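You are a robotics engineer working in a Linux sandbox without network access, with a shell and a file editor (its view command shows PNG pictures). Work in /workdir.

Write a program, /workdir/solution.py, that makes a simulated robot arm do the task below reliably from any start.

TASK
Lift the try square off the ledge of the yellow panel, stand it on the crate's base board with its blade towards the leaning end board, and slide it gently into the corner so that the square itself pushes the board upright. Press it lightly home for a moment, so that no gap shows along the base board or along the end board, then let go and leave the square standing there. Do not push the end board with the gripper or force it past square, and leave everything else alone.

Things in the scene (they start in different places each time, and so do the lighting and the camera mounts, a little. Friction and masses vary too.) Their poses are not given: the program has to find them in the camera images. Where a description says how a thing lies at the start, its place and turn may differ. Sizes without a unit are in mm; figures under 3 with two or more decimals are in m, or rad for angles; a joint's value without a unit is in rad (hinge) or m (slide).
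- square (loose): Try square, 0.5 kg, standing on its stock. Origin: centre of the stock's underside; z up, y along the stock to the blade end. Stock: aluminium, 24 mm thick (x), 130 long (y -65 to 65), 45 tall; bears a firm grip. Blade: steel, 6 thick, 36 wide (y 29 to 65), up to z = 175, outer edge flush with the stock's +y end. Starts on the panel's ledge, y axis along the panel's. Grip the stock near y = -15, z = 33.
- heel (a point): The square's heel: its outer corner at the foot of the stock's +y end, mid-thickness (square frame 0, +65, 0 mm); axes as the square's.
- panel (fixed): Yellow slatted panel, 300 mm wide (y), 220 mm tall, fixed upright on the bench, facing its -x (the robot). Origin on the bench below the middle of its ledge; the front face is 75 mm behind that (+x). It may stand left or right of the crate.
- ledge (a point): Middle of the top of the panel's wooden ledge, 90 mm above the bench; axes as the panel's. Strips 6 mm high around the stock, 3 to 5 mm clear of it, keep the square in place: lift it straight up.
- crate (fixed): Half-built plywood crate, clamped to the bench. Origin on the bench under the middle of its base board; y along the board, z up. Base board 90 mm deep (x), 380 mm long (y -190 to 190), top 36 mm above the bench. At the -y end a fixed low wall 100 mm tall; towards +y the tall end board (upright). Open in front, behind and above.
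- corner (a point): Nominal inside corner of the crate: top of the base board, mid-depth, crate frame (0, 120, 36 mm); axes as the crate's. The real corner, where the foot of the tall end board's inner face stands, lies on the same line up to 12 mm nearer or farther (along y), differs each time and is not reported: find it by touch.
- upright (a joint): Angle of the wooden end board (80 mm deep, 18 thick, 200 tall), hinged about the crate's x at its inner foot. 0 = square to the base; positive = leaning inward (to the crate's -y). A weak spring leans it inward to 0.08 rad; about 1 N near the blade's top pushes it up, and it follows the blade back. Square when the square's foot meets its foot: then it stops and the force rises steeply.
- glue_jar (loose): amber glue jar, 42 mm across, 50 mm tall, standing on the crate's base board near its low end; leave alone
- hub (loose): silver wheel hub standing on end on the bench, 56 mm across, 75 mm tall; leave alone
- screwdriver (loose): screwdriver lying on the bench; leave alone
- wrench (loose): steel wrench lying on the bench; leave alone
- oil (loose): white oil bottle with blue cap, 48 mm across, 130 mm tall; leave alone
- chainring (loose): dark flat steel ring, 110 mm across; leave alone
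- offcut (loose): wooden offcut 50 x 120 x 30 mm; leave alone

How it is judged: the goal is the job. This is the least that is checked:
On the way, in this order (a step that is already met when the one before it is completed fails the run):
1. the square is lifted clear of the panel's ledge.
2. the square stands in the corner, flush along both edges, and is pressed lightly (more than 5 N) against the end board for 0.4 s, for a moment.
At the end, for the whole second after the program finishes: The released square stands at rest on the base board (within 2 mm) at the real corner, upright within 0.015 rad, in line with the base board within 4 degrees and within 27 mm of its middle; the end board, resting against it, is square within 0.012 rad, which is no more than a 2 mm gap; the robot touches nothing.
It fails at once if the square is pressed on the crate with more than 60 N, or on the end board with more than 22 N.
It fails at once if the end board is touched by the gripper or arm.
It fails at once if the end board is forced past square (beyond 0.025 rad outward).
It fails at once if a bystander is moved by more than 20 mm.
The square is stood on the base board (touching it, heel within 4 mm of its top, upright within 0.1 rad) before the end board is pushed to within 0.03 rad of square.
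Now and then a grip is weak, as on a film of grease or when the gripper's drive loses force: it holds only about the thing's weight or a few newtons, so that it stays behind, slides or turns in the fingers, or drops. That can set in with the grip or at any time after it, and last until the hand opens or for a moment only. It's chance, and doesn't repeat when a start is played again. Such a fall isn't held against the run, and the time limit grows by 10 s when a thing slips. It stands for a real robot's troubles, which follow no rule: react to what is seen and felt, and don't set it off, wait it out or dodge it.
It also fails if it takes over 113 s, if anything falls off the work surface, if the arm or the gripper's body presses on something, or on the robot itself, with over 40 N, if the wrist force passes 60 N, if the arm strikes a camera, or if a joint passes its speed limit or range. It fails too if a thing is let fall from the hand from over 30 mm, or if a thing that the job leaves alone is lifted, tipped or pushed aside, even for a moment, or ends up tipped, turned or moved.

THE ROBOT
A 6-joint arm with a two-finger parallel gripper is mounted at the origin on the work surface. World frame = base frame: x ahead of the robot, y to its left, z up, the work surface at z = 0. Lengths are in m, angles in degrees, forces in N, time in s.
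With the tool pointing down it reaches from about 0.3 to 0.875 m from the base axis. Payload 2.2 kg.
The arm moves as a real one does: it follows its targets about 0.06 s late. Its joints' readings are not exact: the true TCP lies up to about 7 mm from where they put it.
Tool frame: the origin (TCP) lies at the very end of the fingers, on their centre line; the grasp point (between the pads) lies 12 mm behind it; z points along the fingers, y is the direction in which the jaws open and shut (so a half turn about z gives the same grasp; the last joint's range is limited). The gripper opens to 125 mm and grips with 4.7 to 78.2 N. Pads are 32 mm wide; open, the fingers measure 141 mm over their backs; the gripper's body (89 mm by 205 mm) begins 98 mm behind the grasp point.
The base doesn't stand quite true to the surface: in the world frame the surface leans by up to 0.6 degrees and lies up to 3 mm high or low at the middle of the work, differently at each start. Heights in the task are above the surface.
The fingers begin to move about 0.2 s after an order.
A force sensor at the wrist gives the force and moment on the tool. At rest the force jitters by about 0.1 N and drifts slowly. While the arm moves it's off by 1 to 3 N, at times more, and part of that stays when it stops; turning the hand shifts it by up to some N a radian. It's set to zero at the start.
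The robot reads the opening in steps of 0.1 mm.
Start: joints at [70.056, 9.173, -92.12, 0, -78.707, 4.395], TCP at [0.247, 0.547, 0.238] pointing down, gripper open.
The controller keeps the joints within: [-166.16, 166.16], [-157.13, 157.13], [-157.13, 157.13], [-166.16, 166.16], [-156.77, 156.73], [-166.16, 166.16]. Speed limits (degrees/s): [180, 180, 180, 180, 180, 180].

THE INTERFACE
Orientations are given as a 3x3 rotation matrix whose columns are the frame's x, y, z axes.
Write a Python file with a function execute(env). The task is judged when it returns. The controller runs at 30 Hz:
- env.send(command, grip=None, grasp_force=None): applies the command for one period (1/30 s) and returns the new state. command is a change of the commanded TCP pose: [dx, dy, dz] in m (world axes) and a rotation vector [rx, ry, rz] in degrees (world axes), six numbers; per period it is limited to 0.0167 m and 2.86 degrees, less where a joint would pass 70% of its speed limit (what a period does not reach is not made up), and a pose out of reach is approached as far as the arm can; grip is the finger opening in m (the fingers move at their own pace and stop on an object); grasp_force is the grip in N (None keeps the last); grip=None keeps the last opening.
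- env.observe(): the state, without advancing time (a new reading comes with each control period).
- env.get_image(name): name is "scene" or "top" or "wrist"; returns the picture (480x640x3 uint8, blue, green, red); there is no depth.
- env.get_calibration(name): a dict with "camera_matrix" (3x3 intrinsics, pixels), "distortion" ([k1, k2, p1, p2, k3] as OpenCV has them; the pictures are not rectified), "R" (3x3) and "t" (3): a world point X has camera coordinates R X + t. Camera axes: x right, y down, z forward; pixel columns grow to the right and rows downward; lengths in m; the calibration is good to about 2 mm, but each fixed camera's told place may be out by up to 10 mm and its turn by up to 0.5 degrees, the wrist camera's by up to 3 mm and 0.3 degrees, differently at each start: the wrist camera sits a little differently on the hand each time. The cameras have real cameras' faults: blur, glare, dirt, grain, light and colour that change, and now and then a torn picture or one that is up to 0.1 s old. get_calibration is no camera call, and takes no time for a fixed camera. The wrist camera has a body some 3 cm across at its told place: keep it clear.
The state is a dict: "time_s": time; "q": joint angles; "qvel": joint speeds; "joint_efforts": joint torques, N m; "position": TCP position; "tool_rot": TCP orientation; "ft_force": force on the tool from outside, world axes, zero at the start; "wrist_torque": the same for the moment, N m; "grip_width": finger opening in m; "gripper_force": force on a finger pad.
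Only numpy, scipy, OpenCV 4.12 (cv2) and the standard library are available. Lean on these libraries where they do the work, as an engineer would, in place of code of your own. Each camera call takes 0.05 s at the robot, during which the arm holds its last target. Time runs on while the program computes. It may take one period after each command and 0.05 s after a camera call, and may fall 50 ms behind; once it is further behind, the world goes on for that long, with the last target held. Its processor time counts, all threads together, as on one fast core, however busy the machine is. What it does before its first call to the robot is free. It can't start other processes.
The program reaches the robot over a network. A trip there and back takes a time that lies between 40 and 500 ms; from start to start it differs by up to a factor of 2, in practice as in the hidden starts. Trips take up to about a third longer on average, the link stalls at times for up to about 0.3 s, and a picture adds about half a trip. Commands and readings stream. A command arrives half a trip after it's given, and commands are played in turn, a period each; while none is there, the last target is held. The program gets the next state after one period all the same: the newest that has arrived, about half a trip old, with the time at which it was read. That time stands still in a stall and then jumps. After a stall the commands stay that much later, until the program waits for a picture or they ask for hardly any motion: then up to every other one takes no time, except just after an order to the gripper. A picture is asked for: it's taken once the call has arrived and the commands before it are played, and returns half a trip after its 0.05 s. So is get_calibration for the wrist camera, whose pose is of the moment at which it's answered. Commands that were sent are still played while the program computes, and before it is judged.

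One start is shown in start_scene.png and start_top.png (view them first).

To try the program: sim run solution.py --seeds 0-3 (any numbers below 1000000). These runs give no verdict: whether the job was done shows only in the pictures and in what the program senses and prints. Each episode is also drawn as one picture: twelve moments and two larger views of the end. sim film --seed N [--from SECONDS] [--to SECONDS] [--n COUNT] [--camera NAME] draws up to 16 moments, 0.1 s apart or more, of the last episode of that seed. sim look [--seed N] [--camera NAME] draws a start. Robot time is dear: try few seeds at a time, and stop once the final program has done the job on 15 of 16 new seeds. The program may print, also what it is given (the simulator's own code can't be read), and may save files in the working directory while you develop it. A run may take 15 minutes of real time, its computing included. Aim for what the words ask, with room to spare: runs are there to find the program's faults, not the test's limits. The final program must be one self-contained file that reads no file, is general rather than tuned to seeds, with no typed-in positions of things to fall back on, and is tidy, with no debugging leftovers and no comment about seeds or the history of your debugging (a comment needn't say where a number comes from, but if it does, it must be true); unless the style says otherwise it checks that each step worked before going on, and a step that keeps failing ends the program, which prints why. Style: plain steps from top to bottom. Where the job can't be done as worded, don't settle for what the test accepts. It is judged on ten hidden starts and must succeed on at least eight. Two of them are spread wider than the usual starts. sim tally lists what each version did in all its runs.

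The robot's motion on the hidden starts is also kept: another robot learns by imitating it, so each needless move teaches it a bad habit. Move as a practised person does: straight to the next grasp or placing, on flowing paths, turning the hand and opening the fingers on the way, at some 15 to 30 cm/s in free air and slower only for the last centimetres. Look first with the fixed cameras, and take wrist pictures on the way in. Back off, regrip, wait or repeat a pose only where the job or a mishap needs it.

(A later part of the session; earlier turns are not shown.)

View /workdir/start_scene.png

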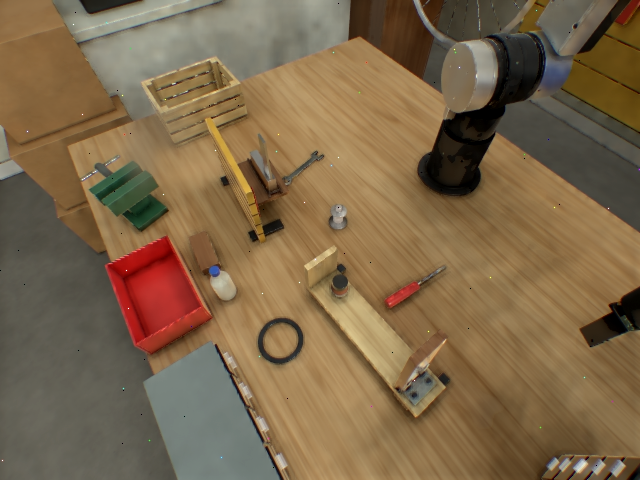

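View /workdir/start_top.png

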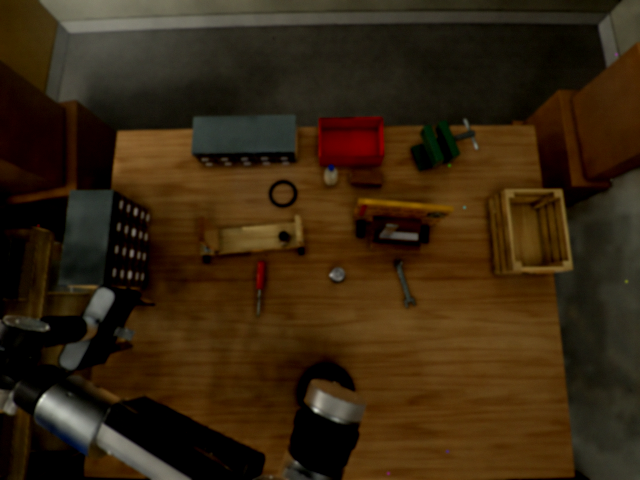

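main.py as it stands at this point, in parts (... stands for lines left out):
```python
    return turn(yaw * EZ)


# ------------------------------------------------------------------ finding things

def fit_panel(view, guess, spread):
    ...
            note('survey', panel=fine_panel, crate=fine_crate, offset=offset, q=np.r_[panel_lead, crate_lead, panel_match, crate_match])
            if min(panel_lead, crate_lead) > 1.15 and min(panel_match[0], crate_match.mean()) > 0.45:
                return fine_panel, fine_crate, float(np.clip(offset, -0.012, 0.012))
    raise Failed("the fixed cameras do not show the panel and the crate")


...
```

```bash
cd /workdir; python3 show.py 5be1_0; cp pics/p.png pics/p2.png;  python3 show.py 5be1_0 3d1d_0 1474_0 5f30_0
```

View /workdir/pics/z.png

View /workdir/pics/p.png

View /workdir/pics/p2.png

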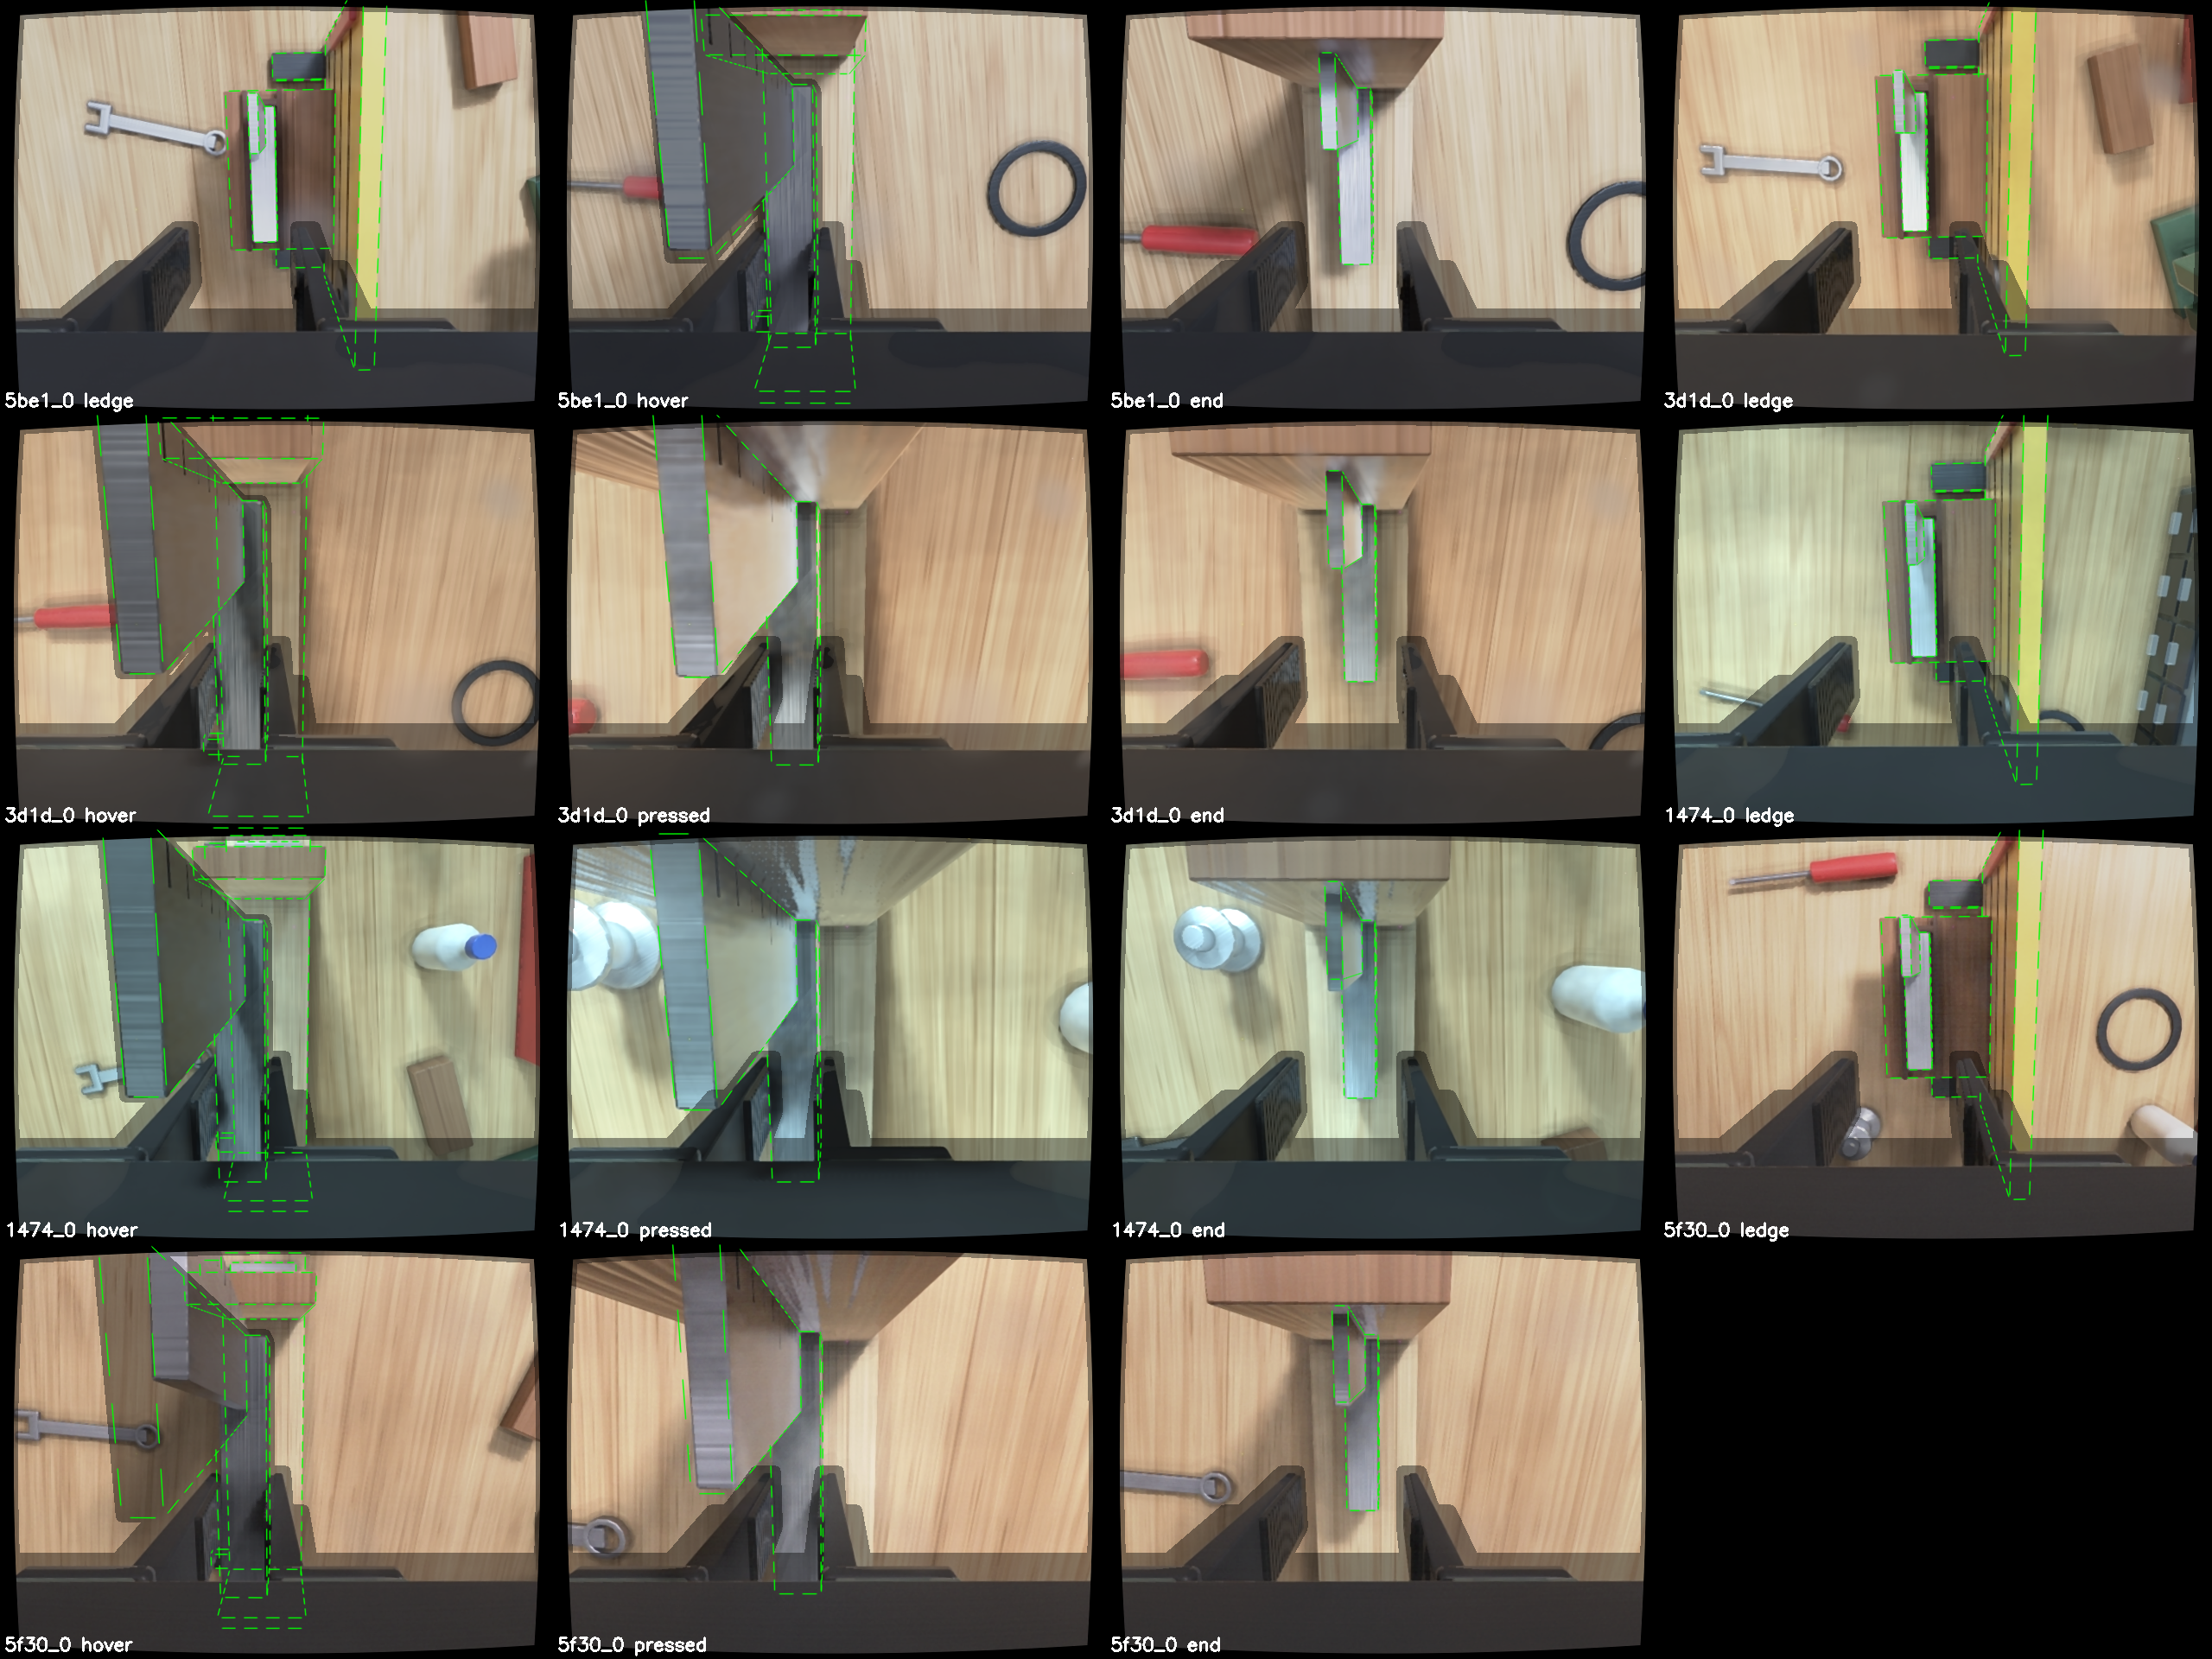

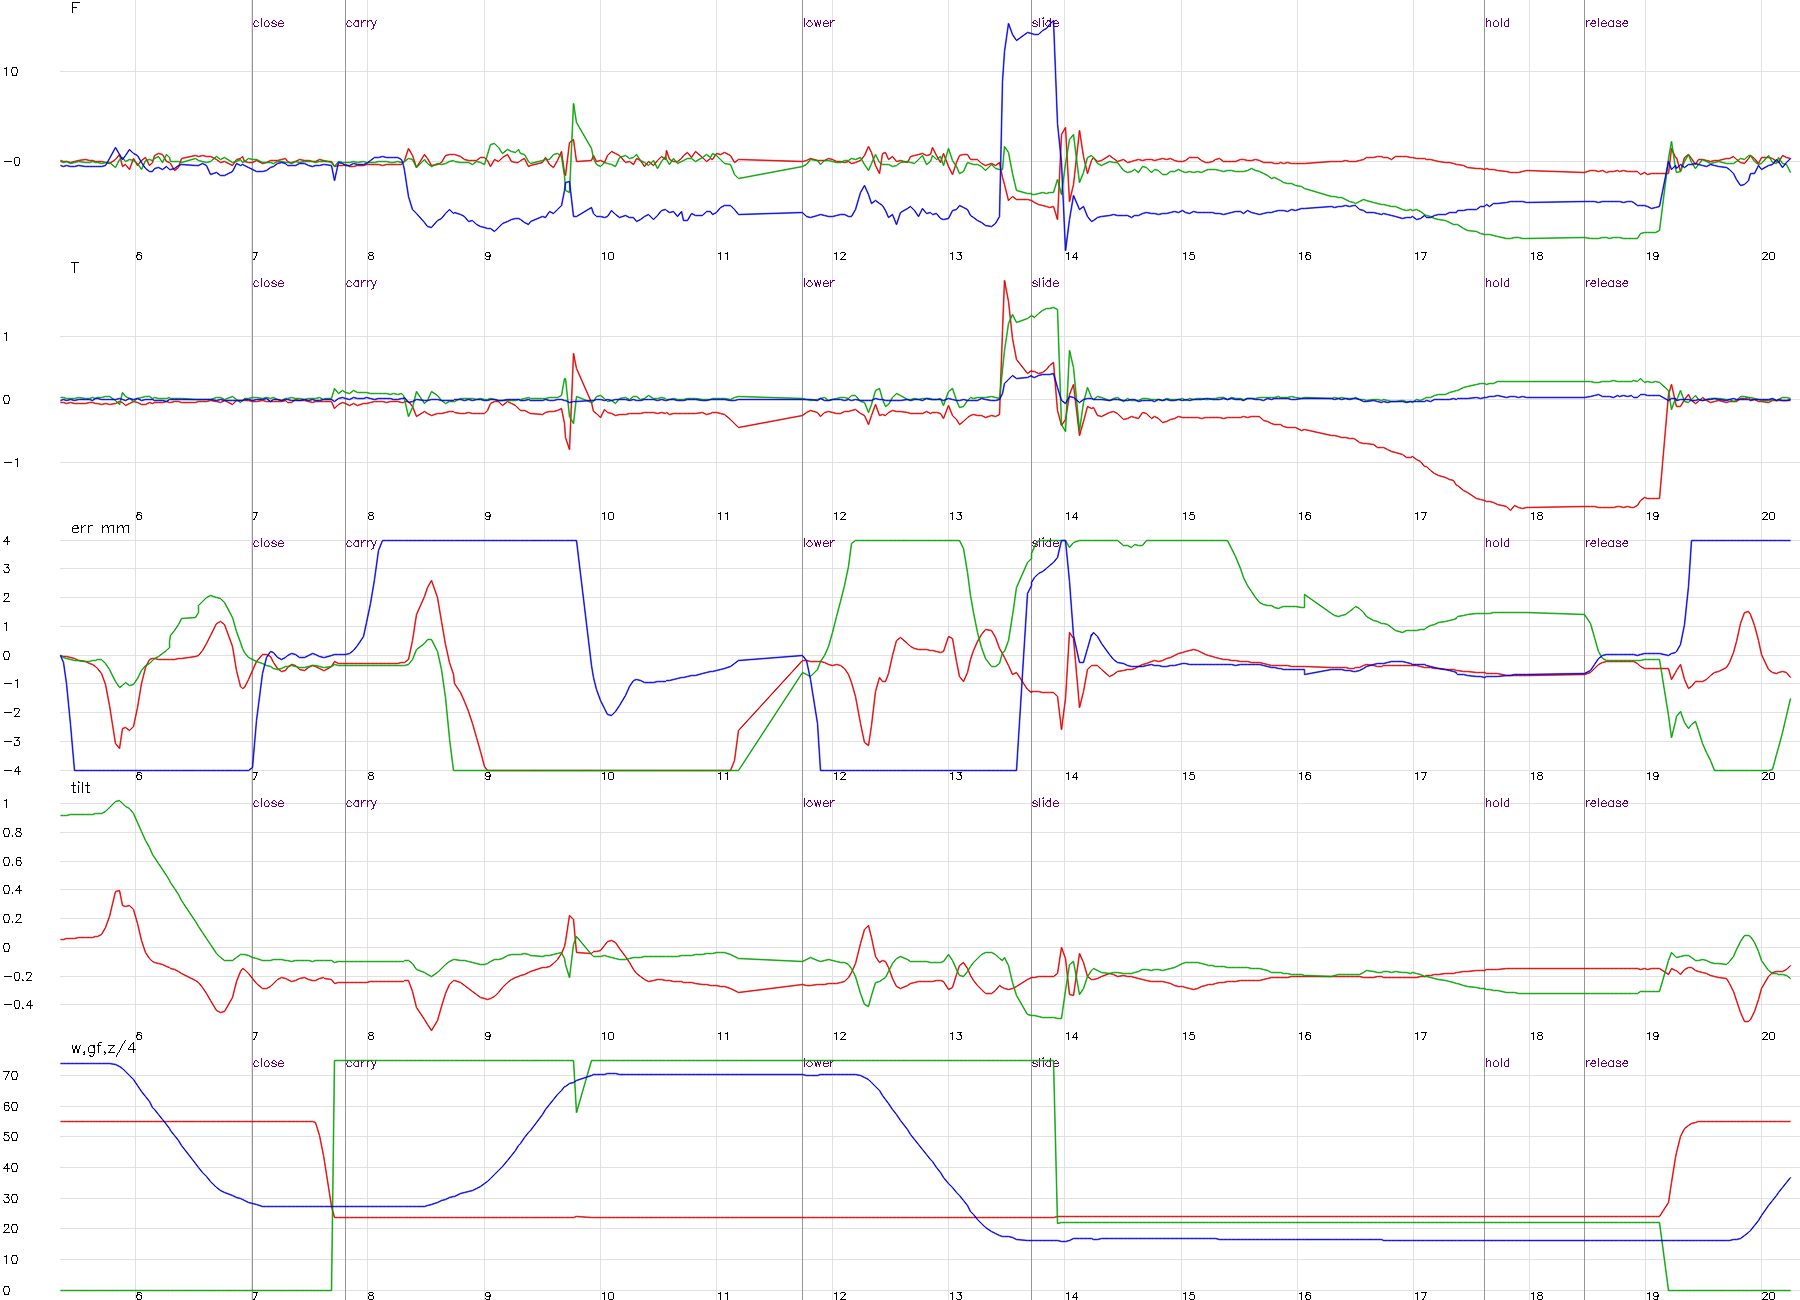

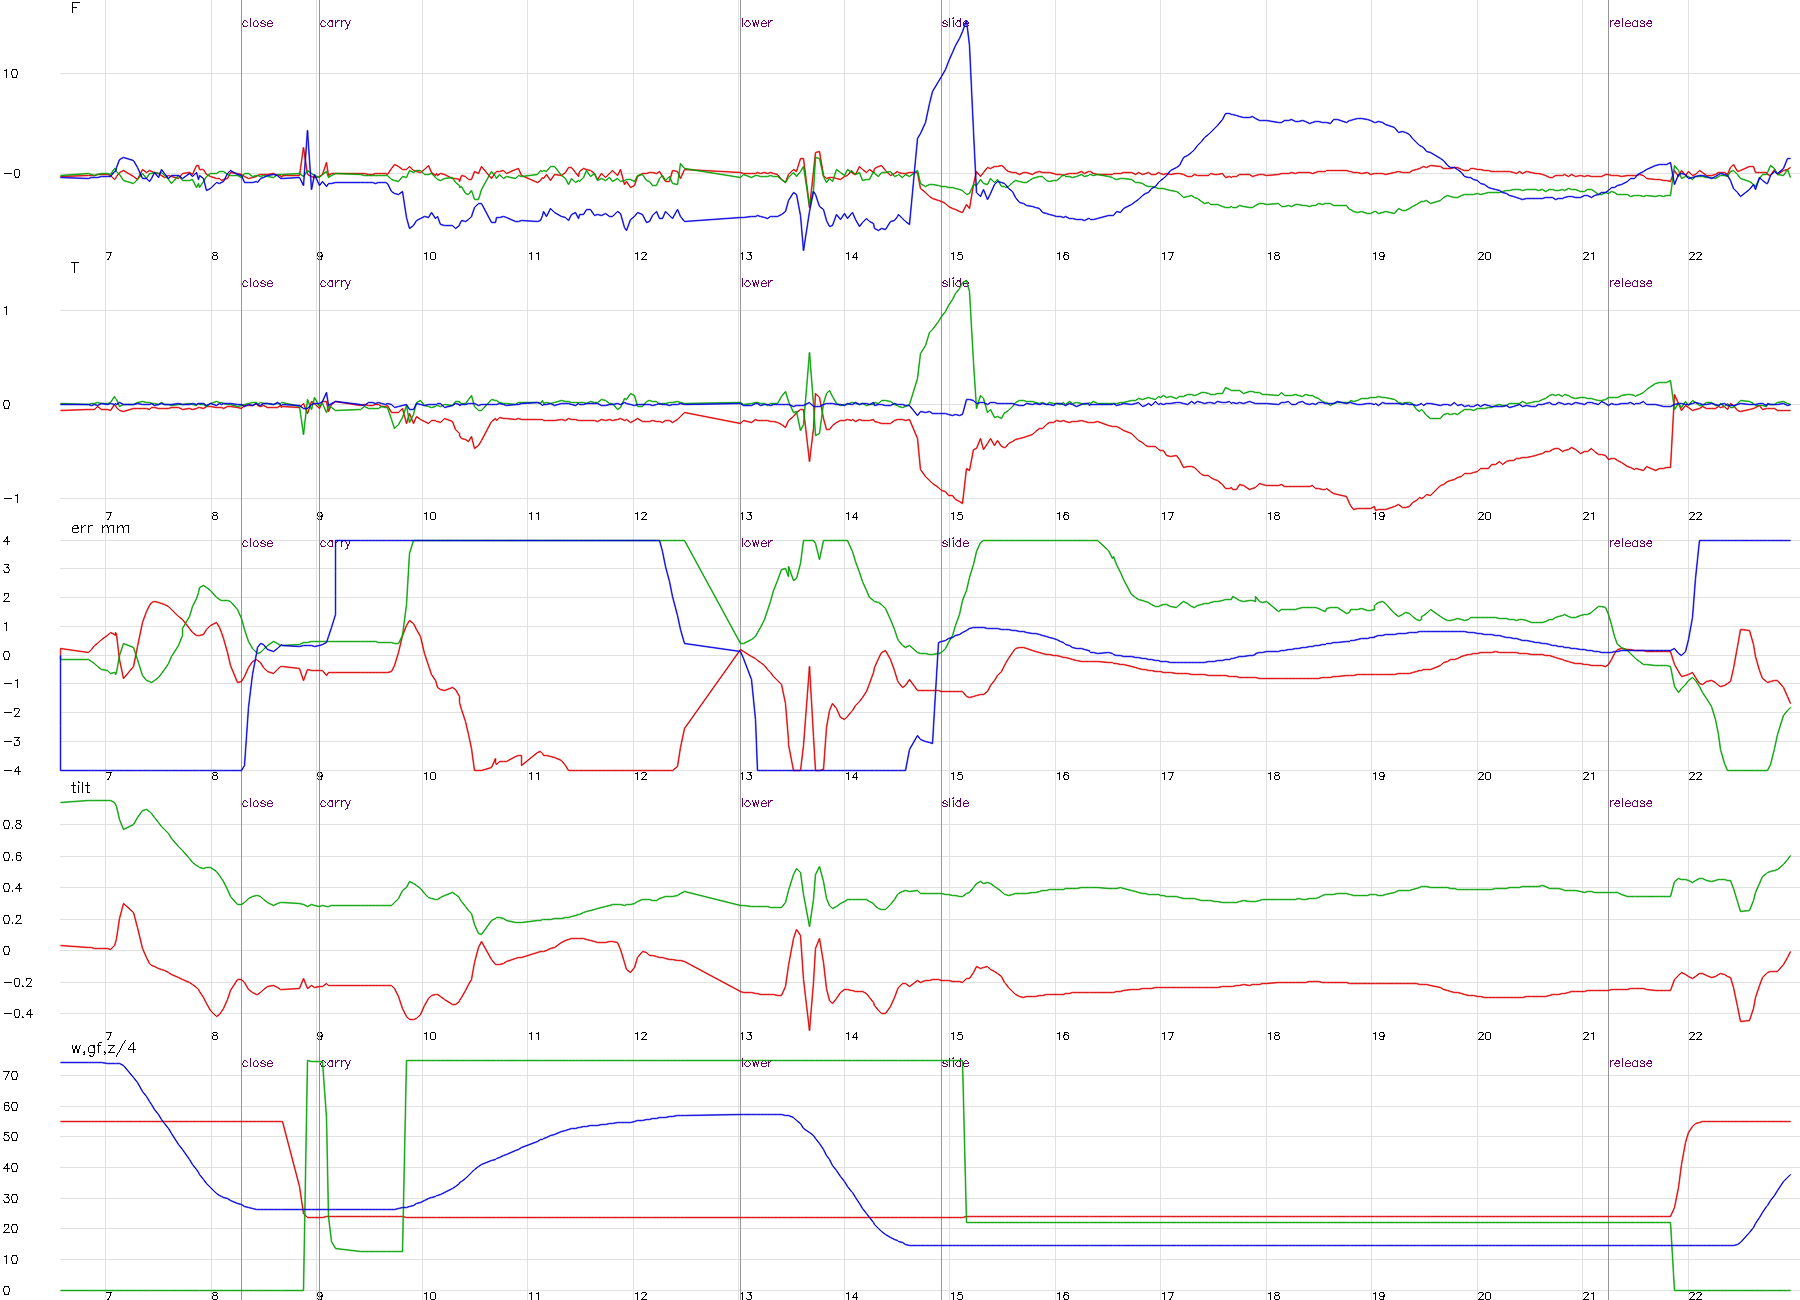

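```bash
cd /workdir; cp vis.py vis0.py; python3 - <<'E'
s=open('vis.py').read()
a=s.index("def score_grid");b=s.index("def fit(")
s=s[:a]+'''def grid(*axes):
    return np.stack(np.meshgrid(*axes, indexing="ij"), -1).reshape(-1, len(axes))


def span(reach, step):
    return step * np.arange(-round(reach / step), round(reach / step) + 1)


def score(view, maps, model, pose, shifts):
    """How well the model's edges meet the picture's at a pose, for each of a set of shifts."""
    mid, half = view.pieces(model, pose)
    d = view.project(mid + half) - view.project(mid - half)
    weight = np.minimum(np.linalg.norm(d, axis=1), 40).astype(np.float32)
    direction = np.rint(np.arctan2(d[:, 1], d[:, 0]) * 8 / np.pi).astype(np.int32) % 8
    a = np.float32(view.K @ (mid @ view.R.T + view.t).T)
    b = np.float32(view.K @ view.R @ shifts.T)
    u, v, w = a[:, None, :] + b[:, :, None]
    _, rows, cols = maps.shape
    u = np.clip(u / w + 0.5, 0, cols - 1).astype(np.int32)
    v = np.clip(v / w + 0.5, 0, rows - 1).astype(np.int32)
    return maps.take((direction * rows + v) * cols + u) @ weight / weight.sum()


def search(view, maps, model, poses, shifts):
    """The best of all these poses with all these shifts."""
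    scores = np.array([score(view, maps, model, pose, shifts) for pose in poses])
    i, j = np.unravel_index(scores.argmax(), scores.shape)
    return Pose(poses[i].p + shifts[j], poses[i].R)


def search_bench(views, model):
    """Best pose of an upright model on the reachable bench, and its lead over the best elsewhere."""
    step, n = 0.008, 21
    xs, ys, yaws = 0.53 + step * (np.arange(3 * n) - 1.5 * n), step * (np.arange(6 * n) - 3 * n), span(0.56, 0.07)
    shifts = grid(span(step * (n // 2), step), span(step * (n // 2), step), [0])
    total = 0
    for view, maps in views:
        scores = np.array([np.block([[score(view, maps, model, Pose((x, y, 0), turn(yaw * EZ)), shifts).reshape(n, n)
                                      for y in ys[n // 2::n]] for x in xs[n // 2::n]]) for yaw in yaws])
        total = total + ndimage.maximum_filter(scores, (1, 3, 3)) + 0.1 * scores    # the cameras disagree a little
    k, i, j = np.unravel_index(total.argmax(), total.shape)
    best = total[k, i, j]
    total[:, max(i - 6, 0):i + 7, max(j - 8, 0):j + 9] = 0
    return Pose((xs[i], ys[j], 0), turn(yaws[k] * EZ)), best / max(total.max(), 1e-6)


'''+s[b:]
s=s.replace("        grid = (centre","        taps = (centre").replace("grid.reshape(-1, len(across), 2)","taps.reshape(-1, len(across), 2)")
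s=s.replace('''    return x * spread, np.array([hit[owner[ok] == i].sum() / max((owner[ok] == i).sum(), 6) for i in range(len(parts))])''','''    found, shown = (np.bincount(owner[ok], np.minimum(2 * length[ok], 40) * h, len(parts)) for h in (hit, 1))
    return x * spread, found / np.maximum(shown, 60)''')
open('vis.py','w').write(s)
E
cat > find.py <<'E'


# ------------------------------------------------------------------ finding things

def yawed(pose, angles):
    return [Pose(pose.p, turn(a * EZ) @ pose.R) for a in angles]


def fit_panel(view, guess, spread):
    """The panel, the square on its ledge, and how well the worse of the two matched."""
    def place(x):
        panel = guess.moved(x)
        return [(PANEL, panel), (SQUARE, panel * Pose((x[6], x[7], LEDGE_TOP), turn(x[8] * EZ)))]
    x, match = fit(view, place, spread)
    (_, panel), (_, square) = place(x)
    return panel, square, match.min()


def fit_corner(view, guess, offset, spread):
    """The crate's real corner, offset along the base board from the nominal one, and the match."""
    def place(x):
        crate = guess.moved(x) * CORNER.inverse()
        return [(END, crate), (BASE, crate.shifted(y=x[6] - offset))]
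    x, match = fit(view, place, [*spread, 0.008])
    return guess.moved(x), match[0]


def fit_square(view, guess, spread=(0.003, 0.004, 0.004, 0.02, 0.01, 0.01)):
    def place(x):
        return [(SQUARE, guess * Pose(x[:3], turn(x[3:])))]
    x, match = fit(view, place, spread, (5, 4, 3, 2, 1.5, 1.2))
    return place(x)[0][1], match[0]


def survey(env):
    """The panel and the crate's corner, from the fixed cameras."""
    for _ in range(TRIES):
        views = [View(env.get_image(name), env.get_calibration(name)) for name in ("scene", "top")]
        views = [(view, edge_maps(view, 3)) for view in views]
        rough_panel, panel_lead = search_bench(views, LOADED_PANEL)
        rough_crate, crate_lead = search_bench(views, CRATE)
        shifts, turns = grid(span(0.016, 0.002), span(0.016, 0.002), [0]), span(0.04, 0.02)
        spread = [0.005, 0.005, 0.001, 0.001, 0.001, 0.03]
        for view, maps in views:
            panel = search(view, maps, LOADED_PANEL, yawed(rough_panel, turns), shifts)
            panel, _, panel_match = fit_panel(view, panel, spread + [0.002, 0.002, 0.001])
            crate = search(view, maps, BASE, yawed(rough_crate, turns), shifts)
            end = search(view, maps, END, [crate], np.outer(span(0.014, 0.001), crate.R[:, 1]))
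            corner, corner_match = fit_corner(view, end * CORNER, (crate.inverse() * end).p[1], spread)
            note('survey', panel=panel, corner=corner, q=[panel_lead, crate_lead, panel_match, corner_match])
            if min(panel_lead, crate_lead) > 1.15 and min(panel_match, corner_match) > 0.4:
                return panel, corner
    raise Failed("the fixed cameras do not show the panel and the crate")


def see_ledge(view, guess):
    """The panel and the square on it in a wrist picture, or None."""
    shifts = grid(span(0.028, 0.002), span(0.028, 0.002), [-0.012, -0.004, 0.004])
    rough = search(view, edge_maps(view, 5), LOADED_PANEL, yawed(guess, span(0.05, 0.025)), shifts)
    panel, square, match = fit_panel(view, rough, [0.01, 0.01, 0.01, 0.008, 0.008, 0.05, 0.003, 0.003, 0.02])
    note('ledge', view, [(PANEL, panel), (SQUARE, square)], panel=panel, rel=panel.inverse() * square, q=match)
    return (panel, square) if match > 0.5 else None


def see_corner(view, guess):
    """The corner in a wrist picture, or None."""
    shifts = grid(span(0.014, 0.001), span(0.014, 0.001), [0]) @ guess.R.T
    end = search(view, edge_maps(view, 3), END, [guess * CORNER.inverse()], shifts)
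    corner, match = fit_corner(view, end * CORNER, 0.0, [0.003, 0.003, 0.003, 0.002, 0.002, 0.01])
    note('corner', view, [(END, corner * CORNER.inverse())], d=guess.inverse() * corner, q=match)
    return corner if match > 0.45 else None


def see_hold(view, hand, hold):
    """How the square sits between the fingers, where it may have slid or turned, or None."""
    maps = edge_maps(view, 5)
    near = span(0.03, 0.015), grid(span(0.004, 0.0004), span(0.003, 0.001), span(0.003, 0.0015))
    far = np.arange(-1.0, 0.15, 0.02), grid(span(0.0036, 0.0006), span(0.016, 0.002), span(0.016, 0.002) - 0.004)
    best, best_match = None, 0.55
    for pitches, shifts in (near, far):
        poses = [hand * pitched(hold, a) for a in pitches]
        square, match = fit_square(view, search(view, maps, SQUARE, poses, shifts @ hand.R.T))
        note('inhand', view, [(SQUARE, square)], hold=hand.inverse() * square, q=match)
        if match > best_match:
            best, best_match = hand.inverse() * square, match
        if match > 0.75:
            break
    return best


def pitched(hold, angle):
    """A hold after the square has turned about the middle of the pads."""
    return Pose(PAD, turn(angle * EX)) * Pose(hold.p - PAD, hold.R)
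E
cat >> vis.py <<'E'


CORNER = Pose((0, 0.120, 0.036), np.eye(3))
LEDGE_TOP = 0.090
PAD = np.array([0, 0, 0.010])
TRIES = 3
E
cat > off.py <<'E'
import pickle,glob,time,sys
exec(open('vis.py').read()+open('find.py').read()+open('main.py').read().split('# ------------------------------------------------------------------ finding')[0])
from dbg import draw
cv2.setNumThreads(1);np.set_printoptions(suppress=True,linewidth=200)
def f(v):
    if isinstance(v,Pose): return '%s%s'%((v.p*1000).round(1),Rotation.from_matrix(v.R).as_rotvec(degrees=True).round(2))
    return str(np.round(v,2))
ims=[]
def note(tag,view=None,parts=(),**k):
    print('  ',tag,' '.join('%s=%s'%(a,f(b)) for a,b in k.items()))
    if tag=='corner':
        im=None
        for m,p in parts: im=draw(view,m,p,im)
        ims.append(im[:260,300:900])
class Env:
    def __init__(s,L): s.L=L;s.st=L['cals']['wrist'];s.tag=''
    def get_calibration(s,n): return s.L['cal'][n]
    def observe(s): return s.st
    def get_image(s,n):
        p=[p for p in s.L['pics'] if p[1]==n and (n!='wrist' or p[0]==s.tag)][0];s.st=p[3];return p[2]
if __name__=='__main__':
 for fn in sorted(glob.glob('d/r_*_0.pkl')):
    L=pickle.load(open(fn,'rb'));print(fn);e=Env(L);arm=Arm(e);t=time.process_time()
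    P,C=survey(e);t1=time.process_time()
    e.tag='go';P2,S=see_ledge(arm.look(False),P);C=P2*P.inverse()*C;t2=time.process_time()
    e.tag='carry';v=arm.look(False);hold=see_hold(v,arm.hand,HOLD);v.ignore(SQUARE_BOXES,arm.hand*hold);C2=see_corner(v,C);t3=time.process_time()
    e.tag='hold'
    if any(p[0]=='hold' for p in L['pics']):
        v=arm.look(False);h2=see_hold(v,arm.hand,hold)
        print('   TRUTH heel-corner',f(C2.inverse()*(arm.hand*h2).shifted(y=.065)),'z',f((C2.inverse()*arm.hand*hold).p[2]*1000),'times %.2f %.2f %.2f'%(t1-t,t2-t1,t3-t2))
 cv2.imwrite('pics/z.png',np.vstack([np.hstack(ims[i:i+4]) for i in range(0,16,4)]))
E
OMP_NUM_THREADS=1 python3 off.py
```

View /workdir/pics/z.png

```text
d/r_0c1d_0.pkl
   survey panel=[585.6 180.8  -0.4][0.   0.02 7.1 ] corner=[ 565.8 -140.8   35.7][-0.   -0.    4.61] q=[2.98 1.83 0.85 0.75]
   ledge panel=[586.1 180.   -7.5][0.05 0.68 8.14] rel=[-0.5 -0.1 90. ][ 0.    0.   -0.57] q=0.86
   inhand hold=[  0.9  19.  -24. ][0.11 0.05 0.18] q=0.71
   inhand hold=[  0.9  19.  -24.6][0.14 0.07 0.18] q=0.74
   corner d=[-5.   1.1 -0.4][-0.05  0.02  0.07] q=0.73
   inhand hold=[  1.2  18.4 -23.7][ 0.16 -0.03  0.21] q=0.99
   TRUTH heel-corner [ 0.4 -0.7  3. ][ 0.09 -0.09  0.25] z 1.98 times 0.94 0.07 0.34
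d/r_1474_0.pkl
   survey panel=[543.4 366.1   0.2][0.01 0.   5.35] corner=[531.4  -2.4  35.8][-0.   -0.   -5.09] q=[2.56 2.54 0.88 0.75]
   ledge panel=[545.7 363.2  -0.8][0.16 0.06 6.57] rel=[ 0.2 -0.8 90. ][-0. -0.  0.] q=0.84
   inhand hold=[ -0.7  19.2 -24.7][-0.16  0.01 -0.08] q=0.95
   corner d=[-5.3  4.2 -2. ][-0.05 -0.02  0.16] q=0.82
   inhand hold=[ -1.   19.5 -24.2][0.49 0.08 0.08] q=0.97
   TRUTH heel-corner [0.7 0.8 1. ][ 0.23 -0.    0.07] z 0.31 times 0.88 0.09 0.10
d/r_2900_0.pkl
   survey panel=[463.2 350.5  -0.7][ 0.01  0.03 -2.02] corner=[436.3 -58.5  35.5][-0.    0.    7.78] q=[2.27 2.4  0.63 0.9 ]
   ledge panel=[449.8 353.8  -6.1][-0.2   1.08 -0.45] rel=[-1.4  1.8 90. ][-0.   -0.   -0.19] q=0.66
   inhand hold=[ -1.9  19.  -23.4][-0.26 -0.09 -0.01] q=0.92
   corner d=[-10.4   1.2  -0.6][ 0.01 -0.03 -0.49] q=0.66
   inhand hold=[ -2.1  19.5 -24. ][ 0.52 -0.08  0.02] q=0.93
   TRUTH heel-corner [-0.2  1.   0.4][ 0.11 -0.02 -0.12] z 0.92 times 0.90 0.08 0.10
d/r_318a_0.pkl
   survey panel=[540.2 374.1  -0.3][-0.   -0.01 -6.73] corner=[559.5 -36.2  35.9][-0.01 -0.01 -5.72] q=[3.1  2.37 0.69 0.8 ]
   ledge panel=[533.4 376.6  -4.3][-0.25  0.26 -5.81] rel=[ 0.4 -2.4 90. ][-0.   -0.   -0.21] q=0.86
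   inhand hold=[ -0.   20.1 -24.8][-0.19  0.07 -0.14] q=0.83
   corner d=[-5.2  2.4 -1.9][ 0.03 -0.04  0.17] q=0.89
   inhand hold=[ -0.4  20.3 -24.3][ 0.33  0.1  -0.  ] q=0.92
   TRUTH heel-corner [ 0.9 -1.   3.3][ 0.07  0.02 -0.04] z 2.79 times 0.87 0.07 0.10
d/r_3d1d_0.pkl
   survey panel=[ 519.5 -269.2   -0. ][ 0.    0.01 -2.38] corner=[476.4 384.6  35.5][-0.02  0.    4.74] q=[2.5  2.56 0.68 0.73]
   ledge panel=[ 511.9 -260.7   -5.1][ 0.05  0.27 -1.5 ] rel=[ 0.  -1.6 90. ][-0.   -0.   -0.25] q=0.86
   inhand hold=[ -1.   21.2 -24.3][0.04 0.04 0.07] q=0.96
   corner d=[ 1.4 -2.6  0.3][-0.03  0.03  0.02] q=0.87
   inhand hold=[ -1.   20.8 -24.2][ 0.07  0.07 -0.13] q=0.93
   TRUTH heel-corner [ 6.8 -1.4 -0.9][-0.35  0.1  -0.15] z -0.66 times 0.85 0.06 0.10
d/r_44ec_0.pkl
   survey panel=[507.4 277.5  -0.3][ 0.    0.02 -8.78] corner=[463.2 -95.4  35.7][-0.    0.   -4.52] q=[2.85 2.09 0.74 0.86]
   ledge panel=[507.4 280.6  -4.1][ 0.12  0.56 -7.71] rel=[ 0.8 -1.4 90. ][-0.    0.   -0.33] q=0.89
   inhand hold=[  1.4  18.9 -23.9][ 0.09 -0.01 -0.11] q=0.8
   corner d=[-3.9  0.4 -0.2][-0.07  0.    0.13] q=0.75
   inhand hold=[  1.6  18.8 -23.5][ 0.47 -0.02 -0.06] q=0.97
   TRUTH heel-corner [1.3 0.3 1.8][ 0.17 -0.09 -0.08] z 1.23 times 0.81 0.07 0.13
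d/r_458c_0.pkl
   survey panel=[ 432.2 -161.1    0.1][ 0.    0.01 -5.21] corner=[466.8 472.   36.4][-0.01  0.   -7.05] q=[3.31 1.97 0.35 0.5 ]
   survey panel=[ 433.3 -150.     0. ][ 0.   -0.   -5.95] corner=[474.1 474.8  36.1][-0.   -0.   -7.09] q=[3.31 1.97 0.43 0.88]
   ledge panel=[ 438.  -149.2   -3.6][-0.09  0.55 -4.5 ] rel=[ 0.1  2.5 90. ][ 0.   -0.   -0.05] q=0.84
   inhand hold=[ -0.4  21.1 -24.7][-0.05  0.17  0.43] q=0.98
   corner d=[ 7.2  0.7 -0. ][-0.06  0.01 -0.49] q=0.93
   inhand hold=[ -0.1  20.7 -24.7][0.01 0.09 0.17] q=0.97
   TRUTH heel-corner [ 1.1 -0.5 -1.4][-0.39  0.17 -0.09] z -0.86 times 1.17 0.09 0.13
d/r_5be1_0.pkl
   survey panel=[ 472.6 -317.3   -0.2][ 0.    0.   -2.83] corner=[497.  320.1  35.3][-0.    0.   -7.87] q=[3.15 2.12 0.62 0.74]
   ledge panel=[ 471.3 -323.4   -7.5][ 0.1   0.26 -1.92] rel=[ 1.1  0.3 90. ][-0.   -0.    0.19] q=0.83
   inhand hold=[ -2.8  21.8 -26.2][-0.06  0.11  0.01] q=0.88
   corner d=[2.6 9.8 0.8][-0.04  0.04 -0.21] q=1.0
d/r_5c54_0.pkl
   survey panel=[484.9 154.8  -0.1][-0.   -0.01 -5.57] corner=[ 485.2 -195.8   35.5][-0.   -0.    1.38] q=[3.1  2.11 0.86 0.76]
   ledge panel=[479.2 155.8  -7.9][ 0.04  0.08 -4.91] rel=[-1.2 -0.6 90. ][0.   0.   0.05] q=0.89
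   inhand hold=[ -1.   18.2 -25.2][-0.02  0.14  0.03] q=0.73
   inhand hold=[ -1.1  19.2 -22.3][-0.01  0.57  0.03] q=0.76
   corner d=[-5.5 -1.1 -1.1][-0.01 -0.04  0.32] q=0.97
   inhand hold=[ -0.3  19.3 -22.9][0.33 0.15 0.03] q=0.95
   TRUTH heel-corner [0.3 0.5 2.8][ 0.05  0.15 -0.06] z 3.35 times 0.99 0.07 0.30
d/r_5f30_0.pkl
   survey panel=[453.8 178.1  -0.2][ 0.   -0.    3.96] corner=[ 431.2 -173.3   35.7][-0.   -0.01  6.33] q=[3.02 1.6  0.87 0.77]
   ledge panel=[450.7 172.3  -6.2][-0.14  0.28  4.56] rel=[-0.   1.5 90. ][-0.   -0.    0.24] q=0.82
   inhand hold=[  0.4  19.5 -26.7][ 0.66 -0.7  -0.16] q=0.62
   inhand hold=[  0.2  14.8 -32.2][-7.67  0.05 -0.26] q=0.83
   corner d=[-4.5 -1.3 -1. ][-0.03 -0.05  0.19] q=0.85
   inhand hold=[  0.3  16.8 -26.4][-6.23 -0.11 -0.09] q=0.61
   inhand hold=[  0.3  20.3 -27.7][-0.53  0.2  -0.17] q=0.97
   TRUTH heel-corner [0.6 0.7 6.3][-0.7   0.11 -0.16] z 2.54 times 0.85 0.07 0.31
d/r_633b_0.pkl
   survey panel=[ 453.8 -141.2    0. ][0.01 0.01 3.83] corner=[458.7 424.9  36.2][ 0.    0.01 -8.31] q=[3.17 2.22 0.82 0.89]
   ledge panel=[ 460.4 -133.8   -0.9][-0.16  0.38  4.82] rel=[ 1.3 -0.5 90. ][ 0.   -0.    0.37] q=0.81
   inhand hold=[  0.3  22.5 -26.4][0.54 0.2  0.25] q=0.84
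   corner d=[ 7.5 -4.6 -2. ][ 0.02  0.03 -0.11] q=0.59
   inhand hold=[  0.6  22.2 -26.6][0.52 0.23 0.11] q=0.92
   TRUTH heel-corner [0.8 0.7 4.5][ 0.24  0.39 -0.05] z 4.45 times 0.85 0.07 0.10
d/r_6c43_0.pkl
   survey panel=[ 575.3 -353.7   -0.1][0.   0.01 5.48] corner=[619.3 261.8  35.8][-0.01  0.   -6.39] q=[2.92 2.02 0.76 0.76]
   ledge panel=[ 572.2 -358.8   -9.4][0.31 0.74 6.75] rel=[ 0.6  1.3 90. ][ 0.   -0.    0.27] q=0.79
   inhand hold=[ -1.9  21.8 -23.9][ 0.15  0.1  -0.36] q=0.81
   corner d=[ 5.9  3.1 -0.6][ 0.05  0.01 -0.09] q=0.86
   inhand hold=[ -2.3  21.6 -23.7][-0.1   0.15 -0.1 ] q=0.96
   TRUTH heel-corner [ 0.4 -1.6  2.2][-0.3   0.18 -0.07] z 2.43 times 0.82 0.07 0.10
d/r_6f81_0.pkl
   survey panel=[ 507.1 -171.5   -0. ][ 0.    0.01 -6.29] corner=[521.5 403.5  35.4][-0.01  0.   -8.38] q=[2.45 2.22 0.51 0.62]
   ledge panel=[ 510.4 -167.1  -10.1][ 0.03 -0.07 -5.51] rel=[-0.4 -0.3 90. ][ 0.   -0.    0.22] q=0.8
   inhand hold=[ -0.2  20.7 -22.1][-0.47  0.37  0.22] q=0.85
   corner d=[3.5 2.8 0.5][-0.04 -0.    0.07] q=0.68
   inhand hold=[  1.   21.1 -23.3][-0.   -0.12 -0.04] q=0.97
   TRUTH heel-corner [ 1.  -1.4 -0.9][-0.4  -0.03 -0.03] z 0.72 times 0.88 0.07 0.11
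d/r_77e6_0.pkl
   survey panel=[539.2 366.2   0.1][ 0.    0.02 -7.5 ] corner=[499.3 -37.7  35.9][-0.    0.   -3.41] q=[3.02 1.83 0.63 0.79]
   ledge panel=[533.1 375.9  -4.7][ 0.22  0.46 -7.04] rel=[ 0.9  0.4 90. ][ 0.  -0.   0.1] q=0.84
   inhand hold=[  0.8  20.  -25.2][0.14 0.1  0.04] q=0.78
   corner d=[-2.5  3.9 -1.2][-0.04 -0.02  0.08] q=0.79
   inhand hold=[  0.8  19.8 -24.6][0.51 0.02 0.03] q=0.99
   TRUTH heel-corner [ 1.   1.2 -0. ][ 0.3  -0.08 -0.02] z -0.96 times 0.87 0.07 0.11
d/r_9623_0.pkl
   survey panel=[ 621.7 -226.6    0.1][ 0.    0.01 -2.7 ] corner=[591.9 354.9  35.8][-0.01  0.01 -1.74] q=[2.52 1.6  0.4  0.74]
   survey panel=[ 613.7 -229.6    0. ][ 0.    0.   -2.76] corner=[583.2 352.8  35.9][ 0.   -0.   -1.67] q=[2.52 1.6  0.37 0.88]
   survey panel=[ 621.7 -226.6    0.1][ 0.    0.01 -2.7 ] corner=[591.9 354.9  35.8][-0.01  0.01 -1.74] q=[2.52 1.6  0.4  0.74]
   survey panel=[ 613.7 -229.6    0. ][ 0.    0.   -2.76] corner=[583.2 352.8  35.9][ 0.   -0.   -1.67] q=[2.52 1.6  0.37 0.88]
   survey panel=[ 621.7 -226.6    0.1][ 0.    0.01 -2.7 ] corner=[591.9 354.9  35.8][-0.01  0.01 -1.74] q=[2.52 1.6  0.4  0.74]
   survey panel=[ 613.7 -229.6    0. ][ 0.    0.   -2.76] corner=[583.2 352.8  35.9][ 0.   -0.   -1.67] q=[2.52 1.6  0.37 0.88]
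Traceback (most recent call last):
  File "/workdir/off.py", line 24, in <module>
    P,C=survey(e);t1=time.process_time()
        ~~~~~~^^^
  File "<string>", line 316, in survey
Failed: the fixed cameras do not show the panel and the crate
```

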